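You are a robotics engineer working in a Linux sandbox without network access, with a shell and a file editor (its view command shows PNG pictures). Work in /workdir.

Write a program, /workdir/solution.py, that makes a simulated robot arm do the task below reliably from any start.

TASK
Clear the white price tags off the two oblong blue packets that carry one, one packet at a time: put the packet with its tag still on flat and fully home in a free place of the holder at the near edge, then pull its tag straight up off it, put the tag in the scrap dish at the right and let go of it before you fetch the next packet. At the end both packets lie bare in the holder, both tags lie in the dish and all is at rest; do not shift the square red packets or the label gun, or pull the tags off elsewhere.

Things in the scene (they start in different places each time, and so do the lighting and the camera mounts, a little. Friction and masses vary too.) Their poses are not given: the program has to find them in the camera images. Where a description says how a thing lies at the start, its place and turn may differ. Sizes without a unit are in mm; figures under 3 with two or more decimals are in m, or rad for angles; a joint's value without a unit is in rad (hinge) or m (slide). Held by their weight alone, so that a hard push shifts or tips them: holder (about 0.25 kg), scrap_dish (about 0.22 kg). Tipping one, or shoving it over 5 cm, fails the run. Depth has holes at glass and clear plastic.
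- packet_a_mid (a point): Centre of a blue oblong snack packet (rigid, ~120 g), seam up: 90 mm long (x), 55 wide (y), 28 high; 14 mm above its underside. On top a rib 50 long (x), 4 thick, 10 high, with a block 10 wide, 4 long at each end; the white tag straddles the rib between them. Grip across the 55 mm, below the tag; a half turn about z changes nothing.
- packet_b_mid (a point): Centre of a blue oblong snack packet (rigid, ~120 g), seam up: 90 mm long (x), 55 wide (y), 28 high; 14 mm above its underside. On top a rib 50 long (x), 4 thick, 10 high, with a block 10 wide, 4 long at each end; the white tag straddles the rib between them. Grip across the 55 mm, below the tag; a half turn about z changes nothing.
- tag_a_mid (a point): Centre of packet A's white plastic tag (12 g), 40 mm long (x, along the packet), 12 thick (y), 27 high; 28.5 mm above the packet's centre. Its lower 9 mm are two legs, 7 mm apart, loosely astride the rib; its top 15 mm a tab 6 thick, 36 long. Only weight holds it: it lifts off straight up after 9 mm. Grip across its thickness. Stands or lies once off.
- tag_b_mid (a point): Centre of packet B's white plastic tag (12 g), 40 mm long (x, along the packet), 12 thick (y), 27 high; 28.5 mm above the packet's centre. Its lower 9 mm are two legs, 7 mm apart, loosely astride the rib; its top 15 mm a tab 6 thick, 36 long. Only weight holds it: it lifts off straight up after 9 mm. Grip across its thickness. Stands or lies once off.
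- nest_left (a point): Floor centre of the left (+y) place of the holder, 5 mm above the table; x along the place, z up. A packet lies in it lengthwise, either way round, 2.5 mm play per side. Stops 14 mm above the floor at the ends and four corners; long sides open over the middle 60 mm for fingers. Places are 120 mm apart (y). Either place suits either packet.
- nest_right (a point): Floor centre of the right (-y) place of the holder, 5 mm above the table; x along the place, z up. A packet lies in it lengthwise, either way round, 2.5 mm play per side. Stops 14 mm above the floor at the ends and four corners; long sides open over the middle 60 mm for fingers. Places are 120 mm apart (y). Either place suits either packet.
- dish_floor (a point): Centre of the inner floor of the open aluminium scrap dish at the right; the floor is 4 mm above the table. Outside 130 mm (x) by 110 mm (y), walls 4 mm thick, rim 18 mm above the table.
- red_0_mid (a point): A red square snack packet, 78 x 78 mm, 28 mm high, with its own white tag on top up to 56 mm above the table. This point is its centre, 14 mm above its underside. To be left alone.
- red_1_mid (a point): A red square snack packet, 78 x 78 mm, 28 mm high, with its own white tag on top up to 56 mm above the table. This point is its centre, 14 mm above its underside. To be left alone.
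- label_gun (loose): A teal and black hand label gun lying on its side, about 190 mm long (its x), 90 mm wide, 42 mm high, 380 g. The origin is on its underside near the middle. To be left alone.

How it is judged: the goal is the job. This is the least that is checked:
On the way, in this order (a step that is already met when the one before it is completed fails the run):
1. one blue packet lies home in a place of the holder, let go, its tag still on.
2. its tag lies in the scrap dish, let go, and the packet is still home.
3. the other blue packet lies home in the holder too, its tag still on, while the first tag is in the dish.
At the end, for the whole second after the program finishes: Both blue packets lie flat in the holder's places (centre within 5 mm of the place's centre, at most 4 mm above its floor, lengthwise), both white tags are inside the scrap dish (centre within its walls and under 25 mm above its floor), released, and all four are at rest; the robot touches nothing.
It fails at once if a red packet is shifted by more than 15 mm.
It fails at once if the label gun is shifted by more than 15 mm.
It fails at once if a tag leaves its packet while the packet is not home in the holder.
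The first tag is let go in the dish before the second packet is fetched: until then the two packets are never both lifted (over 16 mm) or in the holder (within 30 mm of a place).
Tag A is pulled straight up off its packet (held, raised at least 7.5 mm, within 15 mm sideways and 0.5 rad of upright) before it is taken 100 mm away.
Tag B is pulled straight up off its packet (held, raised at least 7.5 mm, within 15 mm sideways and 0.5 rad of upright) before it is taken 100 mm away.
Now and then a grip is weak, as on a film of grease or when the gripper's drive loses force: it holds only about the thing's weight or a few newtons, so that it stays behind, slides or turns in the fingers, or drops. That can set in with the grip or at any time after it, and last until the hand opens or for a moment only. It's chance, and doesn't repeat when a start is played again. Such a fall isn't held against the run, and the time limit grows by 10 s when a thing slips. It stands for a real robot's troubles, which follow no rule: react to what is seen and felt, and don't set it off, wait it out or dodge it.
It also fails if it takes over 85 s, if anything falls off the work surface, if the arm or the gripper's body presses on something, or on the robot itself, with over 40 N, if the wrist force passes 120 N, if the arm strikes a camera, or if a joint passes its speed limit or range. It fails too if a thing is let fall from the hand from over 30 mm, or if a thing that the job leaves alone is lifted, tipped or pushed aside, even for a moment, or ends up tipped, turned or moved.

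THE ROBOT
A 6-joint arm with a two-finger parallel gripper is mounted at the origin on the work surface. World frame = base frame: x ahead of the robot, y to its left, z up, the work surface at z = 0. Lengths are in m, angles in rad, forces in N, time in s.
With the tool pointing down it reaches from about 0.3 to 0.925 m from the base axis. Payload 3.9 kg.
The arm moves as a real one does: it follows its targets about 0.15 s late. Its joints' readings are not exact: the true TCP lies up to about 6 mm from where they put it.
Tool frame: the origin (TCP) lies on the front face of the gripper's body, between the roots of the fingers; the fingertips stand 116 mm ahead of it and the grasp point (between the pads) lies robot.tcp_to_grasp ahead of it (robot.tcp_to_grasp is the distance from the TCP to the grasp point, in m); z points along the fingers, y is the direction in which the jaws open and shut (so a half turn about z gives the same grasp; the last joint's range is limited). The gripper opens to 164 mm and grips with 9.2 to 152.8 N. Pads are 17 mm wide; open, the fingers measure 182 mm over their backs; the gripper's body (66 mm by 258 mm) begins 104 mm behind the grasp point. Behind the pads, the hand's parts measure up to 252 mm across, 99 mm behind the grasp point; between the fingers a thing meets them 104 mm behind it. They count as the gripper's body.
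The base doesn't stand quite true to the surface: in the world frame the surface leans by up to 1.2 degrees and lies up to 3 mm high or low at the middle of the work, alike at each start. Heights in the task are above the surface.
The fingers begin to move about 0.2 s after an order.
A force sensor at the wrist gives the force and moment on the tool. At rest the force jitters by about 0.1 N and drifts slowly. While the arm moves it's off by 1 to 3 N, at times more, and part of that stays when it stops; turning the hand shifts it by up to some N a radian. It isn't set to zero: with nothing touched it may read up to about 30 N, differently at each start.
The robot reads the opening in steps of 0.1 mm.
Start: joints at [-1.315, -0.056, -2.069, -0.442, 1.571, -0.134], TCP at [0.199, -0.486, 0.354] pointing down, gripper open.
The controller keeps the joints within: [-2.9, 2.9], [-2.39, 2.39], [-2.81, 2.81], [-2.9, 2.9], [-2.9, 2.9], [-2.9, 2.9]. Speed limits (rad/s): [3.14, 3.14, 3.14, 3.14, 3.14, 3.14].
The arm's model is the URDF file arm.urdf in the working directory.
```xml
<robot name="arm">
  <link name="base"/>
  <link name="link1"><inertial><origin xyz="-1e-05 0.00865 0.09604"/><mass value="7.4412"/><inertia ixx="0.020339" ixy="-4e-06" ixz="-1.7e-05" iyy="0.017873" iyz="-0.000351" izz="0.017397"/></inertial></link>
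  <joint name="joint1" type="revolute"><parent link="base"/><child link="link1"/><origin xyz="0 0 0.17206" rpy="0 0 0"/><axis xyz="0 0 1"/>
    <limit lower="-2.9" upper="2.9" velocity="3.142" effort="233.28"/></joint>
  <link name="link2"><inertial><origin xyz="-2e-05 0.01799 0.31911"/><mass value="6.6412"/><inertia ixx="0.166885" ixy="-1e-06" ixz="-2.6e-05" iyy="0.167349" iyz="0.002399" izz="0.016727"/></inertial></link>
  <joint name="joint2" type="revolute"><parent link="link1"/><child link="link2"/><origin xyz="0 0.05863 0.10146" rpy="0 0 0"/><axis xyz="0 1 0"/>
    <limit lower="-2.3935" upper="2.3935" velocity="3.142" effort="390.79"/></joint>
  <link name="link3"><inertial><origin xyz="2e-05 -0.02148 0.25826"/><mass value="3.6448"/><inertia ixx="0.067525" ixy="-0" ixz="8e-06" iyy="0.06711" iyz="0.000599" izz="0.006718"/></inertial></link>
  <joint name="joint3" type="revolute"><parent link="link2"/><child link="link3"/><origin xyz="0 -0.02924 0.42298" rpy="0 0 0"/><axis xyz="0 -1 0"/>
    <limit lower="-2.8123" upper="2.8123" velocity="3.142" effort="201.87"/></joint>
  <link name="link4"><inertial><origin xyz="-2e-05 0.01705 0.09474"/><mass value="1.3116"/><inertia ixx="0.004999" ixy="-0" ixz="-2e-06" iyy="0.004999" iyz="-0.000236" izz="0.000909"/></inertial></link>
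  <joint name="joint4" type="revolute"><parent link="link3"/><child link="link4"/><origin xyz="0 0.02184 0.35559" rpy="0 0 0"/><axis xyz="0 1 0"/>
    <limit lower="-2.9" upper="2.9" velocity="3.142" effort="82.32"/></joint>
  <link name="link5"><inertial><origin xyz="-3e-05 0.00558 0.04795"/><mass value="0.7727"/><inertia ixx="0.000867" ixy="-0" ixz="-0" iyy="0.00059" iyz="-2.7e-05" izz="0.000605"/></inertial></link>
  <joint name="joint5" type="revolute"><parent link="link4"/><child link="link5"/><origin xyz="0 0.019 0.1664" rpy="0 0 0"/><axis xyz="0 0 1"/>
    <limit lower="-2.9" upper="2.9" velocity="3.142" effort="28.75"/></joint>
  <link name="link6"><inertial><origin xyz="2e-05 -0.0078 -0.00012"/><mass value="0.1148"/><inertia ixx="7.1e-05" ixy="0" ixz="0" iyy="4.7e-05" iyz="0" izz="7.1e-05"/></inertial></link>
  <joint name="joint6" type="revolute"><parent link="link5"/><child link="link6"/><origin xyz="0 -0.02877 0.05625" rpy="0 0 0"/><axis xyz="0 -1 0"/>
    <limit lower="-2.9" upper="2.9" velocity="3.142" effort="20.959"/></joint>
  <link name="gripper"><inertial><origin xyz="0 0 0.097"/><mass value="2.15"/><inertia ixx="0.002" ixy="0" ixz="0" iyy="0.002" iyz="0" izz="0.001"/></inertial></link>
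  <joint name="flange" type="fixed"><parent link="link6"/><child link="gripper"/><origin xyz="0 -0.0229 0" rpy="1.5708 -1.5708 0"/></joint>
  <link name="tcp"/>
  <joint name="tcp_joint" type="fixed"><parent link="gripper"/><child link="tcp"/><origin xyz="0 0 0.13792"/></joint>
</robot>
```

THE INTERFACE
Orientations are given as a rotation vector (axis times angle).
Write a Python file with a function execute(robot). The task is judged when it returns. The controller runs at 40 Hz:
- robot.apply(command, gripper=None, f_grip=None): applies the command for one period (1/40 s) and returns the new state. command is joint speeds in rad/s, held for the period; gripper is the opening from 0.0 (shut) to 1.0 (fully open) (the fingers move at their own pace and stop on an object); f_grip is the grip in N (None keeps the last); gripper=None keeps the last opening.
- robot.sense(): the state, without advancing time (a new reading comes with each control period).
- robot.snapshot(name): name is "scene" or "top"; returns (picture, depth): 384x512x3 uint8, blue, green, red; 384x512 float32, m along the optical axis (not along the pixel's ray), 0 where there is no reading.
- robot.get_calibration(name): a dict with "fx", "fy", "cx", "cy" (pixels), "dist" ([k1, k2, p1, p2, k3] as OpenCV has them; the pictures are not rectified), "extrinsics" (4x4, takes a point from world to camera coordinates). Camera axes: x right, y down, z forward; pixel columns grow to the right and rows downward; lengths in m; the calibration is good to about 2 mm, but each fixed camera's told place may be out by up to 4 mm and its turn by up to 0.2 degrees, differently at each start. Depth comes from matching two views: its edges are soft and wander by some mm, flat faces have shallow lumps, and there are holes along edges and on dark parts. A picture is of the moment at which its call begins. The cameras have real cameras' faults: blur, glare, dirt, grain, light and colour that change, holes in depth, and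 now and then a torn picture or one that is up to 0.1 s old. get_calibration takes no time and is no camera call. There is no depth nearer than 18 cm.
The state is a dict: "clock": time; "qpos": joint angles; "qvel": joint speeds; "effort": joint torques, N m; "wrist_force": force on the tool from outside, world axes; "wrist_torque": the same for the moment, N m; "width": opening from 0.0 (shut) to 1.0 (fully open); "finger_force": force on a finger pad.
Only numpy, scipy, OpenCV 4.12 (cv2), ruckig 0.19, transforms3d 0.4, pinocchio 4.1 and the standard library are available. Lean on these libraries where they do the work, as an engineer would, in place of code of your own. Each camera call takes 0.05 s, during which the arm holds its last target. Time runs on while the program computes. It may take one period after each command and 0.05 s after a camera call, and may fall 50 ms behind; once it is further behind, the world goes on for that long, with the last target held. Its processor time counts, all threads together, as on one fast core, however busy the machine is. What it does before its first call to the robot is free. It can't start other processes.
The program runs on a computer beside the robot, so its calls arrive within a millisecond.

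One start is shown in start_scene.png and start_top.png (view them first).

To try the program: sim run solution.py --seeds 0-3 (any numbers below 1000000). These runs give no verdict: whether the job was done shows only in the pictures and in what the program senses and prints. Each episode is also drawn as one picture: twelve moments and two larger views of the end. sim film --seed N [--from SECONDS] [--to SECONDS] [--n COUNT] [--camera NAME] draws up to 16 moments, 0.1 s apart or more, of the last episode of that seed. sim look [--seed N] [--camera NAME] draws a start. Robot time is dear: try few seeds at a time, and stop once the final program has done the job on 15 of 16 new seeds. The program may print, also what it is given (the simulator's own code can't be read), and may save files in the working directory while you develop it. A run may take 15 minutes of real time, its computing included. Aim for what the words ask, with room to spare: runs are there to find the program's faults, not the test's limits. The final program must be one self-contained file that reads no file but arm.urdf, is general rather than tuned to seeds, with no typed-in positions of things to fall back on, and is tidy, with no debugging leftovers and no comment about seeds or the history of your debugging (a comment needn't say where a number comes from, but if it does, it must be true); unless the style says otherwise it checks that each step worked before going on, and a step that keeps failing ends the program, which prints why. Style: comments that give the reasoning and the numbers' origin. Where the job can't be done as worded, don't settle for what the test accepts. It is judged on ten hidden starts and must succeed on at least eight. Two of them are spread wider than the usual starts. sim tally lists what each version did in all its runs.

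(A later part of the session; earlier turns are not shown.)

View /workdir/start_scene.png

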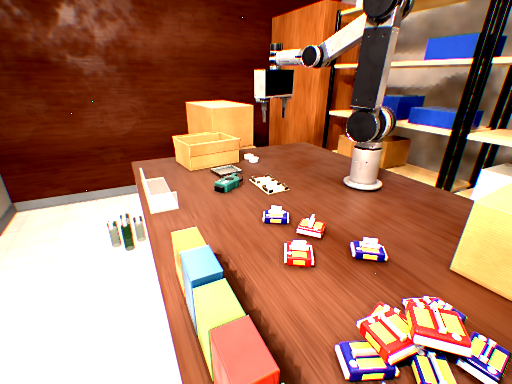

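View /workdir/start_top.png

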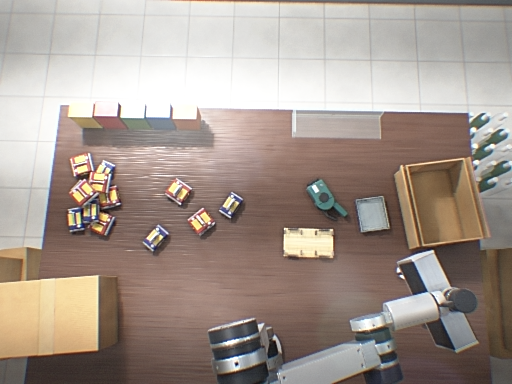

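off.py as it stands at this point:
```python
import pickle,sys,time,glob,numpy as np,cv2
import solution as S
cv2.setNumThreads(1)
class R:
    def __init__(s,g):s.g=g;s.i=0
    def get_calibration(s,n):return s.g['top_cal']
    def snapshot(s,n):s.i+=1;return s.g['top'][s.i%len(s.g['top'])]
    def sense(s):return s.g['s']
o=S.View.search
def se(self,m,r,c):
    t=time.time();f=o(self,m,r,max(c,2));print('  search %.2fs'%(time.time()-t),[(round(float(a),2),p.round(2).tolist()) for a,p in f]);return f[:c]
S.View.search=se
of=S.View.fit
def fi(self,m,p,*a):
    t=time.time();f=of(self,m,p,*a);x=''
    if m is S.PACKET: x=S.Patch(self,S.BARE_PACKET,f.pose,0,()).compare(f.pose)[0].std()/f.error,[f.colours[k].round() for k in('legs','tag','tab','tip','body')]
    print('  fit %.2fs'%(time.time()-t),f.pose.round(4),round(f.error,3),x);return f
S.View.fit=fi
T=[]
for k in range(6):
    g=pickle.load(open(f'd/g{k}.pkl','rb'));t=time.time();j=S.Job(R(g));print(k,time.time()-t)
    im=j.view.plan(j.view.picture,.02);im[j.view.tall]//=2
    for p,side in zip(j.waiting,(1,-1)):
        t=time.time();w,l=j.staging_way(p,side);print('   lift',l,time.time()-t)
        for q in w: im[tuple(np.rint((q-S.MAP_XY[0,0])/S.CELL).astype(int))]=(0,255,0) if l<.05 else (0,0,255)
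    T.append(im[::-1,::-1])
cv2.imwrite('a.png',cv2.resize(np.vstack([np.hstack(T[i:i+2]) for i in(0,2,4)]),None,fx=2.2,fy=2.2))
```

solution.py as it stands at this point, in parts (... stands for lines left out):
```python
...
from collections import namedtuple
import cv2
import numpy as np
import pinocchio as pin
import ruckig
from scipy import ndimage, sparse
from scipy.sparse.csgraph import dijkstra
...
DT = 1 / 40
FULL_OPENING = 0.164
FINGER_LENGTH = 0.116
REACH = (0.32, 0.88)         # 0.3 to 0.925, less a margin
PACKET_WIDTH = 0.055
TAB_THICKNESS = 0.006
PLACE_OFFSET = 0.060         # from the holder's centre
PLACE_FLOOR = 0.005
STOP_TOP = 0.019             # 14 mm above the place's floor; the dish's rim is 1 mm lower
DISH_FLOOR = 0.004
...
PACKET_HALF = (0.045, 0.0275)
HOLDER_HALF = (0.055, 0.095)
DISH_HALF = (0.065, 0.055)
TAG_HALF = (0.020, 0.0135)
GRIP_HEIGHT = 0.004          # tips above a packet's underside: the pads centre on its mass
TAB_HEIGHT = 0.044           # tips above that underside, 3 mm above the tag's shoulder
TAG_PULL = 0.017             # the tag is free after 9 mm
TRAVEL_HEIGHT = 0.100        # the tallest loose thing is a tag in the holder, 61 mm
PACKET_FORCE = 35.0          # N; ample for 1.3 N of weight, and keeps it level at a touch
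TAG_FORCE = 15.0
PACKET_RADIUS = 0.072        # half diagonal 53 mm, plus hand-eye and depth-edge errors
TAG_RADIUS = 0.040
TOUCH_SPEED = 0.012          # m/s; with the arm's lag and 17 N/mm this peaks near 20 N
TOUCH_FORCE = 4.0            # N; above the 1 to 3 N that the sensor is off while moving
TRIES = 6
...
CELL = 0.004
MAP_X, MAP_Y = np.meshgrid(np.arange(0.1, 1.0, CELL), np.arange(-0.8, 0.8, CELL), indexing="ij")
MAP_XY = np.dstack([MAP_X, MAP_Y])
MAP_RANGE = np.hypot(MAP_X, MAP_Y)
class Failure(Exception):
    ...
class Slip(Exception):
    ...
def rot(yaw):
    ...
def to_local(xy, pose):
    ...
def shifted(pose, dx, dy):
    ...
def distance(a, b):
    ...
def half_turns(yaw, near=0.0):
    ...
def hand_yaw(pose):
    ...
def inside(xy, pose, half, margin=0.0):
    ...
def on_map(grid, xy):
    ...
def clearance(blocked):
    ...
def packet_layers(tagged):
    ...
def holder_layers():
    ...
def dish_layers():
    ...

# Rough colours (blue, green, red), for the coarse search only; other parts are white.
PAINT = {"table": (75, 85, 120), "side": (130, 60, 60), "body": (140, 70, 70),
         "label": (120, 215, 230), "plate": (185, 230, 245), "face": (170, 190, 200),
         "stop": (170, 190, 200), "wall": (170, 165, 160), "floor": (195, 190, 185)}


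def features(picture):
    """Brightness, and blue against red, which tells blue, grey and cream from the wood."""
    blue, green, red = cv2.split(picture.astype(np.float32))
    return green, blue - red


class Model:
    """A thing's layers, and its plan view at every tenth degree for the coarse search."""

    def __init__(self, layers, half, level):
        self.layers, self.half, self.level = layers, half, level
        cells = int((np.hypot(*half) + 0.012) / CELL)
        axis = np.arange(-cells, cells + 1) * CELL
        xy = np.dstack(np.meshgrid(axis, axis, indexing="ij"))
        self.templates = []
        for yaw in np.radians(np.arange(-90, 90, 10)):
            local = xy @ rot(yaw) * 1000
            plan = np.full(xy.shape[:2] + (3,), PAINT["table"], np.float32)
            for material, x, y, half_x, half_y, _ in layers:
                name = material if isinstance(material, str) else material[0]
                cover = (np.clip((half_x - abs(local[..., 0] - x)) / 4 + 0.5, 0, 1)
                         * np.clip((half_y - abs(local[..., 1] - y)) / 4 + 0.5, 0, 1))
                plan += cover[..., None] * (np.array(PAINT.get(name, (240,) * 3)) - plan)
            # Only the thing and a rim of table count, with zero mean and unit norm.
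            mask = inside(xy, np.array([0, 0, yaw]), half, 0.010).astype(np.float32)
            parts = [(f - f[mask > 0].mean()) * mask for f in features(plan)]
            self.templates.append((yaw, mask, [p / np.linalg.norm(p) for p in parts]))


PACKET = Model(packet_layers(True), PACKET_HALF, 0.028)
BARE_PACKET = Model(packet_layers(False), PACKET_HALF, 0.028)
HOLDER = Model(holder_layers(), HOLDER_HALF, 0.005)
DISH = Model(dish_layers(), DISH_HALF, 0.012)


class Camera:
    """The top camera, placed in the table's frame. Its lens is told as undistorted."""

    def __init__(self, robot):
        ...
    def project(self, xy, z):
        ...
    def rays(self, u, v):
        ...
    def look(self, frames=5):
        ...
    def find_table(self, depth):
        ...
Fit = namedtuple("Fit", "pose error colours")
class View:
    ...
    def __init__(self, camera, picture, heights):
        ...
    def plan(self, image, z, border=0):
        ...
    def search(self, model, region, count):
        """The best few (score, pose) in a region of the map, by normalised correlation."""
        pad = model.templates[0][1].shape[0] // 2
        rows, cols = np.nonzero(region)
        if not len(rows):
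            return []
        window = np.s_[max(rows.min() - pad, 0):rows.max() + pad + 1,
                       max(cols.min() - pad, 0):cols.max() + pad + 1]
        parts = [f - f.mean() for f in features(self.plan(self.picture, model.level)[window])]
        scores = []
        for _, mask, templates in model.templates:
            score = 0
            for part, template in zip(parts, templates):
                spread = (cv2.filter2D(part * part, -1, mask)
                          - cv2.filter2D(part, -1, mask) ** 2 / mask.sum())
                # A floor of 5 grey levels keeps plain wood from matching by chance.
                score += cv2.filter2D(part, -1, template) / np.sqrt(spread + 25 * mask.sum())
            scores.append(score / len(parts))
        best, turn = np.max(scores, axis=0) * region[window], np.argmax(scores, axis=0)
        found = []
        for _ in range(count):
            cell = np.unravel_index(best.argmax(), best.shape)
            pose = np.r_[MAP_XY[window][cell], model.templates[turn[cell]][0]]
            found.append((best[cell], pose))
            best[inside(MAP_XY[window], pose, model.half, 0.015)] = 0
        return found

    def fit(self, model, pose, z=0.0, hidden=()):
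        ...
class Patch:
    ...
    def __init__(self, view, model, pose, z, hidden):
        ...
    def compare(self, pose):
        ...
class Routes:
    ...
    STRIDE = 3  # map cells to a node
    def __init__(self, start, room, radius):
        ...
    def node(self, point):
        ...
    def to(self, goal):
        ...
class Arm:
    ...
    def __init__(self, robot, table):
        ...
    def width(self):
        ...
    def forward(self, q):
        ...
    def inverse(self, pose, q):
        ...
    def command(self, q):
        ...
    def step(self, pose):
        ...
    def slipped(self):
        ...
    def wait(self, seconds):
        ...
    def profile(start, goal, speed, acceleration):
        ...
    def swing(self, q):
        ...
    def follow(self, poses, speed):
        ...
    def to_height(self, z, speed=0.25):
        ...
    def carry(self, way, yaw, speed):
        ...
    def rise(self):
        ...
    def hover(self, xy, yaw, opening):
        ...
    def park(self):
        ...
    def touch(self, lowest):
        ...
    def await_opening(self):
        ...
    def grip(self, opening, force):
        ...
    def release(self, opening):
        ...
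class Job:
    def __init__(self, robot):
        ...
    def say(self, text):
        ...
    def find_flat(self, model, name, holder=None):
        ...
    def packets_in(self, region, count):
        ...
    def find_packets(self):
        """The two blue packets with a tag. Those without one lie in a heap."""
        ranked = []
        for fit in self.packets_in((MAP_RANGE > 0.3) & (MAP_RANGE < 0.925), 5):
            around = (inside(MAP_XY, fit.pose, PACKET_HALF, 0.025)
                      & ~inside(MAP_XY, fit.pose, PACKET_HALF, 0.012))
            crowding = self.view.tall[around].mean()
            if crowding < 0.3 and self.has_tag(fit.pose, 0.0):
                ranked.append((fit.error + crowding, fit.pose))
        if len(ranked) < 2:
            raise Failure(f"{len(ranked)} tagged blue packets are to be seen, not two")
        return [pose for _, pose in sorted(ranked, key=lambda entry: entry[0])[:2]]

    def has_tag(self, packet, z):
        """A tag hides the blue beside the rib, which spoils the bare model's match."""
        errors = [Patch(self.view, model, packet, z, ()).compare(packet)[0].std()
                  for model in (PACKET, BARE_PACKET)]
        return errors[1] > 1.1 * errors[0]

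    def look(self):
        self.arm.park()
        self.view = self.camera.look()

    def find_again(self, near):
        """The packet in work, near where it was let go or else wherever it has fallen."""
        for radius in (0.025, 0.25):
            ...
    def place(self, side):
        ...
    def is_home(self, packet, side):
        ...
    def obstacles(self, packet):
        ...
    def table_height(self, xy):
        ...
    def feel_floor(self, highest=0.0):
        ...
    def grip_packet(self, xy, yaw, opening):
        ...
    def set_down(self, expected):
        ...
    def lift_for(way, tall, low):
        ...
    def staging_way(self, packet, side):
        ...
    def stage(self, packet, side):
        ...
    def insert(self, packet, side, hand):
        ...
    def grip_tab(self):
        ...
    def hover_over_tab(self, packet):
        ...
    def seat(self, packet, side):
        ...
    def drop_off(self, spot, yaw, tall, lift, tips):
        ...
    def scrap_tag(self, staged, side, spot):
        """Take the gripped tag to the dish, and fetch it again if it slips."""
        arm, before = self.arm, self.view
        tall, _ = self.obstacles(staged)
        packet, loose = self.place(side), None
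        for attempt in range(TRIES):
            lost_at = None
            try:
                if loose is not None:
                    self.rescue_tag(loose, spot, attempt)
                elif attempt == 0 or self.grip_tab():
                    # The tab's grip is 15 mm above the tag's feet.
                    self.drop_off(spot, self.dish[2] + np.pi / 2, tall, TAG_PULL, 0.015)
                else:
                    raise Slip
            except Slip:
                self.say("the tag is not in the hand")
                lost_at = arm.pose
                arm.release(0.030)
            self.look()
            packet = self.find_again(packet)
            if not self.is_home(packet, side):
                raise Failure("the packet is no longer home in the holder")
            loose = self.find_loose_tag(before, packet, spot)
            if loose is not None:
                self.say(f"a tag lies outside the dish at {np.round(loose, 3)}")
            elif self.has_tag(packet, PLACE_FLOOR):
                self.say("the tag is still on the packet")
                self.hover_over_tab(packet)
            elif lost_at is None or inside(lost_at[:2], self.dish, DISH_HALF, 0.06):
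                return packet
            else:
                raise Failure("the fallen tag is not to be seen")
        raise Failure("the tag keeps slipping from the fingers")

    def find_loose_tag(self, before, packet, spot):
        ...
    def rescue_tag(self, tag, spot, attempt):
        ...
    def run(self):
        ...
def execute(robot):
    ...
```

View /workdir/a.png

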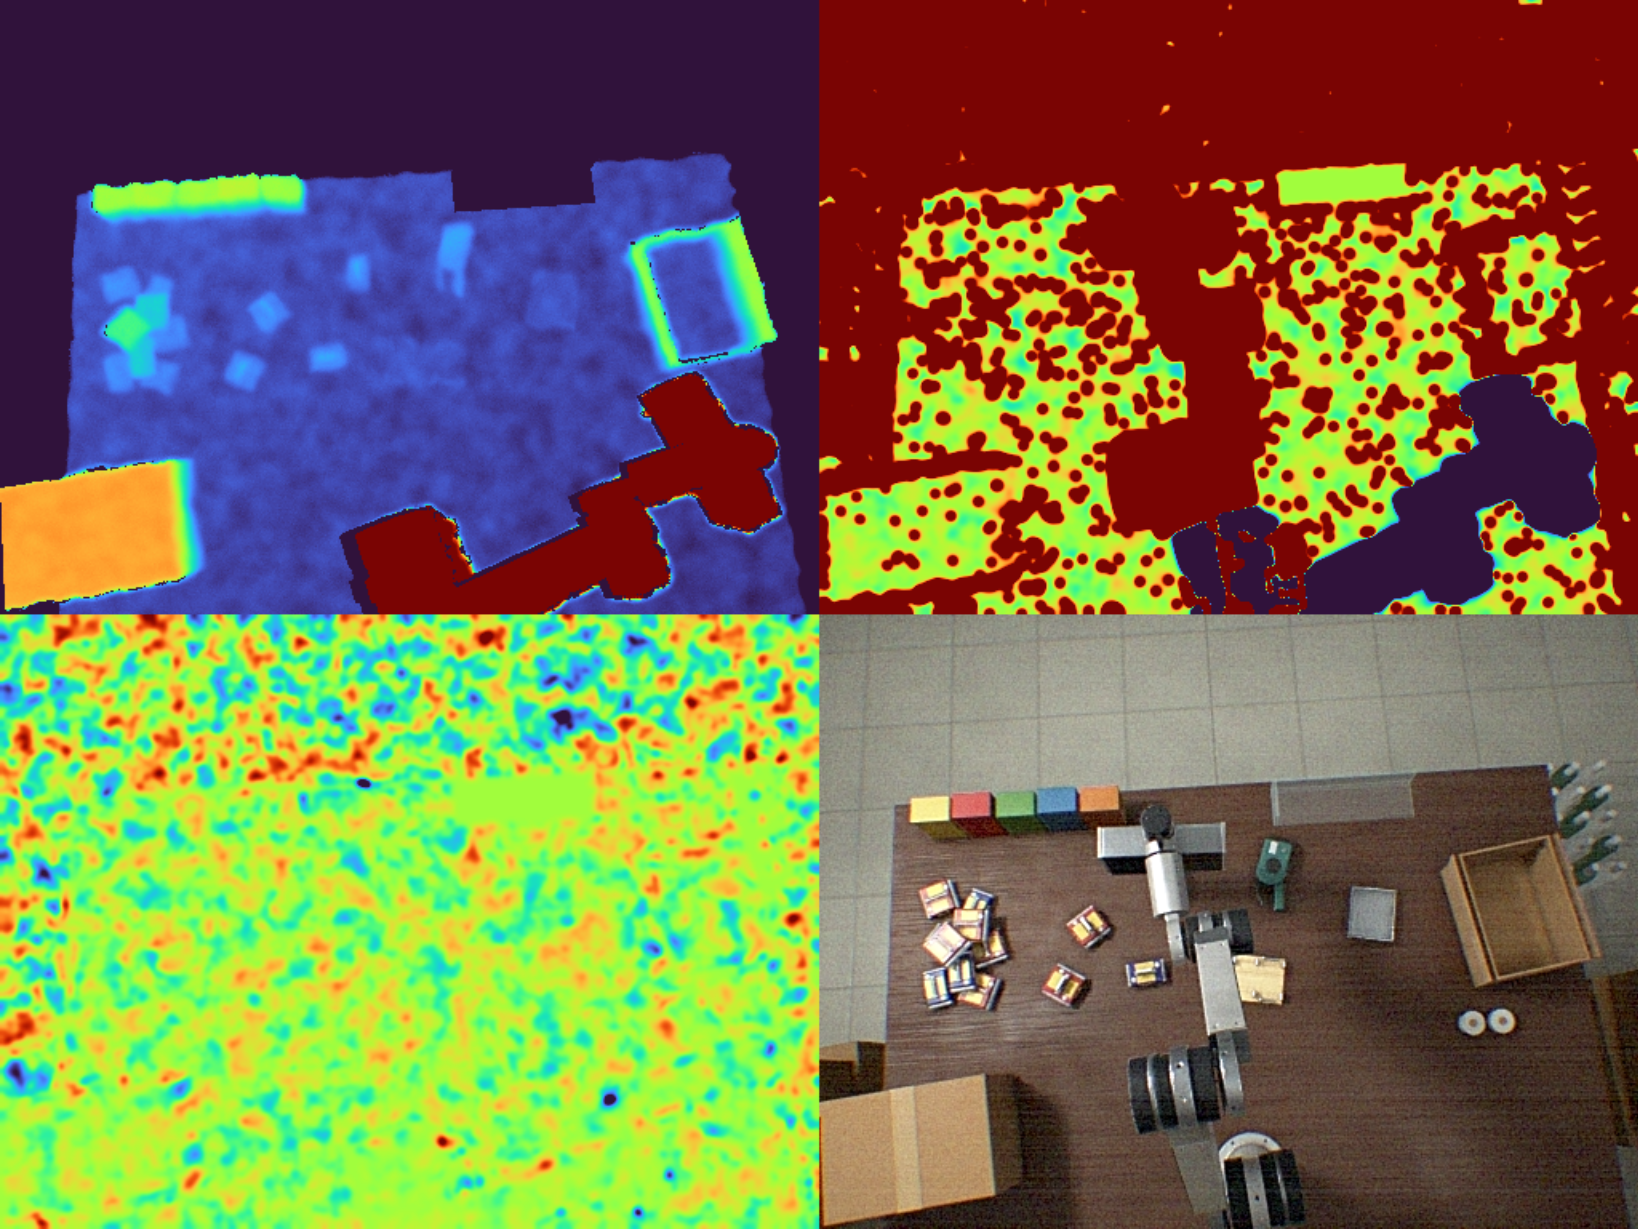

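```bash
cd /workdir; python3 - <<'E'
s=open('solution.py').read()
def rep(a,b):
    global s
    assert s.count(a)==1,a
    s=s.replace(a,b)
rep('''def features(picture):
    """Brightness, and blue against red, which tells blue, grey and cream from the wood."""
    blue, green, red = cv2.split(picture.astype(np.float32))
    return green, blue - red


''','')
rep('''    def __init__(self, layers, half, level):
        self.layers, self.half, self.level = layers, half, level
''','''    def __init__(self, layers, half, level, by_colour=True):
        self.layers, self.half, self.level, self.by_colour = layers, half, level, by_colour
''')
rep('for f in features(plan)]','for f in self.features(plan)]')
rep('''for p in parts]))

''','''for p in parts]))

    def features(self, picture):
        """Brightness, and blue against red, which tells blue and grey from red and wood."""
        blue, green, red = cv2.split(picture.astype(np.float32))
        return [green, blue - red] if self.by_colour else [green]

''')
rep('HOLDER_HALF, 0.005)\nDISH','HOLDER_HALF, 0.005, by_colour=False)  # its cream burns out\nDISH')
rep('''        parts = [f - f.mean() for f in features(self.plan(self.picture, model.level)[window])]''','''        plan = self.plan(self.picture, model.level)[window]
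        parts = [f - f.mean() for f in model.features(plan)]''')
rep('''            if crowding < 0.3 and self.has_tag(fit.pose, 0.0):
                ranked.append((fit.error + crowding, fit.pose))
''','''            if crowding < 0.3 and fit.error < 0.5:
                # A tag hides the blue beside the rib, which spoils the bare model's match.
                bare = Patch(self.view, BARE_PACKET, fit.pose, 0.0, ()).compare(fit.pose)[0].std()
                ranked.append((crowding + fit.error - (bare - fit.error), fit.pose))
''')
a=s.index('    def has_tag');b=s.index('    def look(self):\n        self.arm.park')
s=s[:a]+s[b:]
rep('''            elif self.has_tag(packet, PLACE_FLOOR):
                self.say("the tag is still on the packet")
                self.hover_over_tab(packet)
            elif lost_at is None or inside(lost_at[:2], self.dish, DISH_HALF, 0.06):
                return packet
            else:
                raise Failure("the fallen tag is not to be seen")
''','''            elif lost_at is None or inside(lost_at[:2], self.dish, DISH_HALF, 0.06):
                return packet
            else:
                self.hover_over_tab(packet)
''')
open('solution.py','w').write(s)
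E
sed -i "s/    if m is S.PACKET: x=.*/    if m is S.PACKET: x=round(S.Patch(self,S.BARE_PACKET,f.pose,0,()).compare(f.pose)[0].std()\/f.error,2),self.tall[S.inside(S.MAP_XY,f.pose,S.PACKET_HALF,.025)\&~S.inside(S.MAP_XY,f.pose,S.PACKET_HALF,.012)].mean().round(2)/" off.py; OMP_NUM_THREADS=1 python3 off.py | sed 's/np.float64//g'
```

View /workdir/a.png

```text
  search 0.22s [(0.92, [0.45, -0.02, -0.17]), (0.57, [0.62, -0.35, 1.4])]
  fit 0.03s [ 0.4532 -0.0151 -0.1651] 0.291 
  fit 0.01s [ 0.4532 -0.0151 -0.1649] 0.293 
  search 0.34s [(0.83, [0.59, -0.34, -0.17]), (0.33, [0.4, 0.52, -0.35])]
  fit 0.01s [ 0.5885 -0.3405 -0.1748] 0.363 
  fit 0.00s [ 0.5885 -0.3405 -0.1746] 0.363 
  search 0.31s [(0.8, [0.69, 0.14, 0.0]), (0.78, [0.48, 0.22, -1.57]), (0.59, [0.48, 0.72, 0.17]), (0.46, [0.51, 0.67, 0.17]), (0.39, [0.66, 0.63, -0.35])]
  fit 0.02s [ 0.6896  0.1366 -0.0206] 0.273 ((1.34), (0.0))
  fit 0.02s [ 0.479   0.2212 -1.4813] 0.288 ((1.48), (0.0))
  fit 0.02s [0.4773 0.7222 0.192 ] 0.392 ((1.07), (0.31))
  fit 0.02s [0.5123 0.6657 0.0915] 0.585 ((1.01), (0.91))
0 1.1222131252288818
   lift 0.012 0.014818191528320312
   lift 0.012 0.014278173446655273
  search 0.22s [(0.92, [0.45, -0.2, 0.0]), (0.57, [0.53, -0.41, 1.4])]
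  fit 0.07s [ 0.4462 -0.2045  0.0346] 0.251 
  fit 0.07s [ 0.4462 -0.2045  0.0349] 0.25 
  search 0.34s [(0.8, [0.5, -0.4, -0.17]), (0.31, [0.72, 0.5, -0.17])]
  fit 0.01s [ 0.5038 -0.4052 -0.1367] 0.315 
  fit 0.00s [ 0.5038 -0.4052 -0.1365] 0.31 
  search 0.32s [(0.72, [0.42, 0.46, -0.7]), (0.71, [0.59, 0.39, 0.17]), (0.68, [0.47, 0.72, 0.17]), (0.5, [0.51, 0.66, 0.17]), (0.4, [0.48, 0.19, 0.0])]
  fit 0.02s [ 0.4217  0.461  -0.7032] 0.38 ((1.1), (0.0))
  fit 0.02s [0.5897 0.3927 0.2277] 0.335 ((1.13), (0.0))
  fit 0.02s [0.4729 0.7214 0.1888] 0.387 ((1.04), (0.32))
  fit 0.02s [0.5077 0.6651 0.0945] 0.658 ((0.99), (0.97))
  fit 0.05s [ 0.479   0.1903 -0.1572] 0.623 ((0.98), (0.05))
1 1.2717032432556152
   lift 0.012 0.014152765274047852
   lift 0.012 0.01342916488647461
  search 0.22s [(0.93, [0.5, -0.06, -0.17]), (0.59, [0.58, -0.35, -1.57])]
  fit 0.04s [ 0.5052 -0.066  -0.1932] 0.218 
  fit 0.01s [ 0.5052 -0.0659 -0.1929] 0.218 
  search 0.34s [(0.76, [0.6, -0.34, 0.0]), (0.4, [0.21, 0.38, 0.0])]
  fit 0.01s [ 0.5974 -0.3448  0.0876] 0.247 
  fit 0.00s [ 0.5974 -0.3448  0.0882] 0.241 
  search 0.31s [(0.76, [0.57, 0.15, 0.52]), (0.74, [0.62, 0.35, 1.05]), (0.64, [0.48, 0.72, 0.17]), (0.52, [0.51, 0.67, 0.17]), (0.39, [0.49, 0.23, 0.35])]
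  fit 0.02s [0.5751 0.1517 0.4982] 0.279 ((1.28), (0.0))
  fit 0.03s [0.6181 0.3559 1.0269] 0.318 ((1.27), (0.0))
  fit 0.02s [0.4762 0.7258 0.1926] 0.47 ((1.03), (0.32))
  fit 0.02s [0.5113 0.6702 0.0981] 0.575 ((1.02), (0.96))
2 1.1037964820861816
   lift 0.072 0.013570547103881836
   lift 0.072 0.012849569320678711
  search 0.22s [(0.92, [0.48, -0.05, 0.17]), (0.58, [0.6, -0.27, -1.57])]
  fit 0.03s [ 0.4769 -0.0504  0.1811] 0.279 
  fit 0.01s [ 0.4768 -0.0504  0.181 ] 0.28 
  search 0.34s [(0.81, [0.57, -0.26, 0.0]), (0.21, [0.34, -0.02, 0.17])]
  fit 0.01s [ 0.5672 -0.2681 -0.0358] 0.293 
  fit 0.00s [ 0.5673 -0.2681 -0.0362] 0.286 
  search 0.31s [(0.79, [0.64, 0.05, 0.52]), (0.79, [0.66, 0.24, -0.35]), (0.72, [0.46, 0.73, 0.17]), (0.59, [0.5, 0.67, 0.17]), (0.47, [0.47, 0.21, 0.0])]
  fit 0.03s [0.6392 0.0484 0.5866] 0.297 ((1.4), (0.0))
  fit 0.02s [ 0.6634  0.2432 -0.4319] 0.269 ((1.52), (0.0))
  fit 0.02s [0.4663 0.7295 0.1905] 0.437 ((1.04), (0.32))
  fit 0.02s [0.5017 0.6737 0.1073] 0.541 ((1.0), (0.97))
  fit 0.05s [ 0.471   0.2066 -0.0299] 0.589 ((1.09), (0.03))
3 1.1411268711090088
   lift 0.012 0.013754606246948242
   lift 0.012 0.013230085372924805
  search 0.21s [(0.95, [0.49, -0.02, -0.17]), (0.62, [0.46, -0.42, 1.4])]
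  fit 0.02s [ 0.4924 -0.0243 -0.1734] 0.261 
  fit 0.01s [ 0.4924 -0.0243 -0.1739] 0.26 
  search 0.34s [(0.75, [0.49, -0.42, -0.17]), (0.22, [0.5, 0.46, 0.17])]
  fit 0.01s [ 0.4879 -0.4176 -0.1369] 0.261 
  fit 0.00s [ 0.4879 -0.4176 -0.1371] 0.261 
  search 0.31s [(0.81, [0.58, 0.12, 0.0]), (0.8, [0.68, 0.22, -1.05]), (0.69, [0.47, 0.72, 0.17]), (0.56, [0.5, 0.66, 0.17]), (0.45, [0.77, 0.09, -0.52])]
  fit 0.01s [0.5817 0.124  0.0506] 0.319 ((1.47), (0.0))
  fit 0.03s [ 0.6747  0.2183 -0.9801] 0.335 ((1.34), (0.0))
  fit 0.02s [0.4691 0.7195 0.1999] 0.448 ((1.05), (0.32))
  fit 0.02s [0.5045 0.6638 0.1087] 0.647 ((1.02), (0.95))
  fit 0.05s [ 0.7686  0.0916 -0.541 ] 0.561 ((1.1), (0.01))
4 1.092454433441162
   lift 0.012 0.014394760131835938
   lift 0.012 0.014498233795166016
  search 0.22s [(0.87, [0.52, -0.04, -0.17]), (0.58, [0.41, -0.3, 1.4])]
  fit 0.05s [ 0.5221 -0.0373 -0.089 ] 0.198 
  fit 0.07s [ 0.5221 -0.0373 -0.0912] 0.201 
  search 0.34s [(0.76, [0.38, -0.3, -0.17]), (0.49, [0.22, 0.38, 0.0])]
  fit 0.01s [ 0.3826 -0.2954 -0.1904] 0.316 
  fit 0.00s [ 0.3826 -0.2955 -0.1902] 0.315 
  search 0.31s [(0.77, [0.63, 0.25, -0.87]), (0.74, [0.54, 0.38, 0.7]), (0.58, [0.47, 0.72, 0.17]), (0.46, [0.5, 0.66, 0.17]), (0.42, [0.66, 0.63, -0.35])]
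  fit 0.02s [ 0.6293  0.2524 -0.9307] 0.315 ((1.12), (0.0))
  fit 0.02s [0.5364 0.3815 0.6555] 0.405 ((1.08), (0.0))
  fit 0.02s [0.4718 0.7207 0.1863] 0.48 ((1.03), (0.34))
  fit 0.02s [0.5065 0.6649 0.0951] 0.584 ((1.01), (0.97))
  fit 0.02s [ 0.6606  0.6298 -0.3895] 0.674 ((1.01), (0.43))
5 1.1908204555511475
   lift 0.072 0.013594865798950195
   lift 0.012 0.01385188102722168
```

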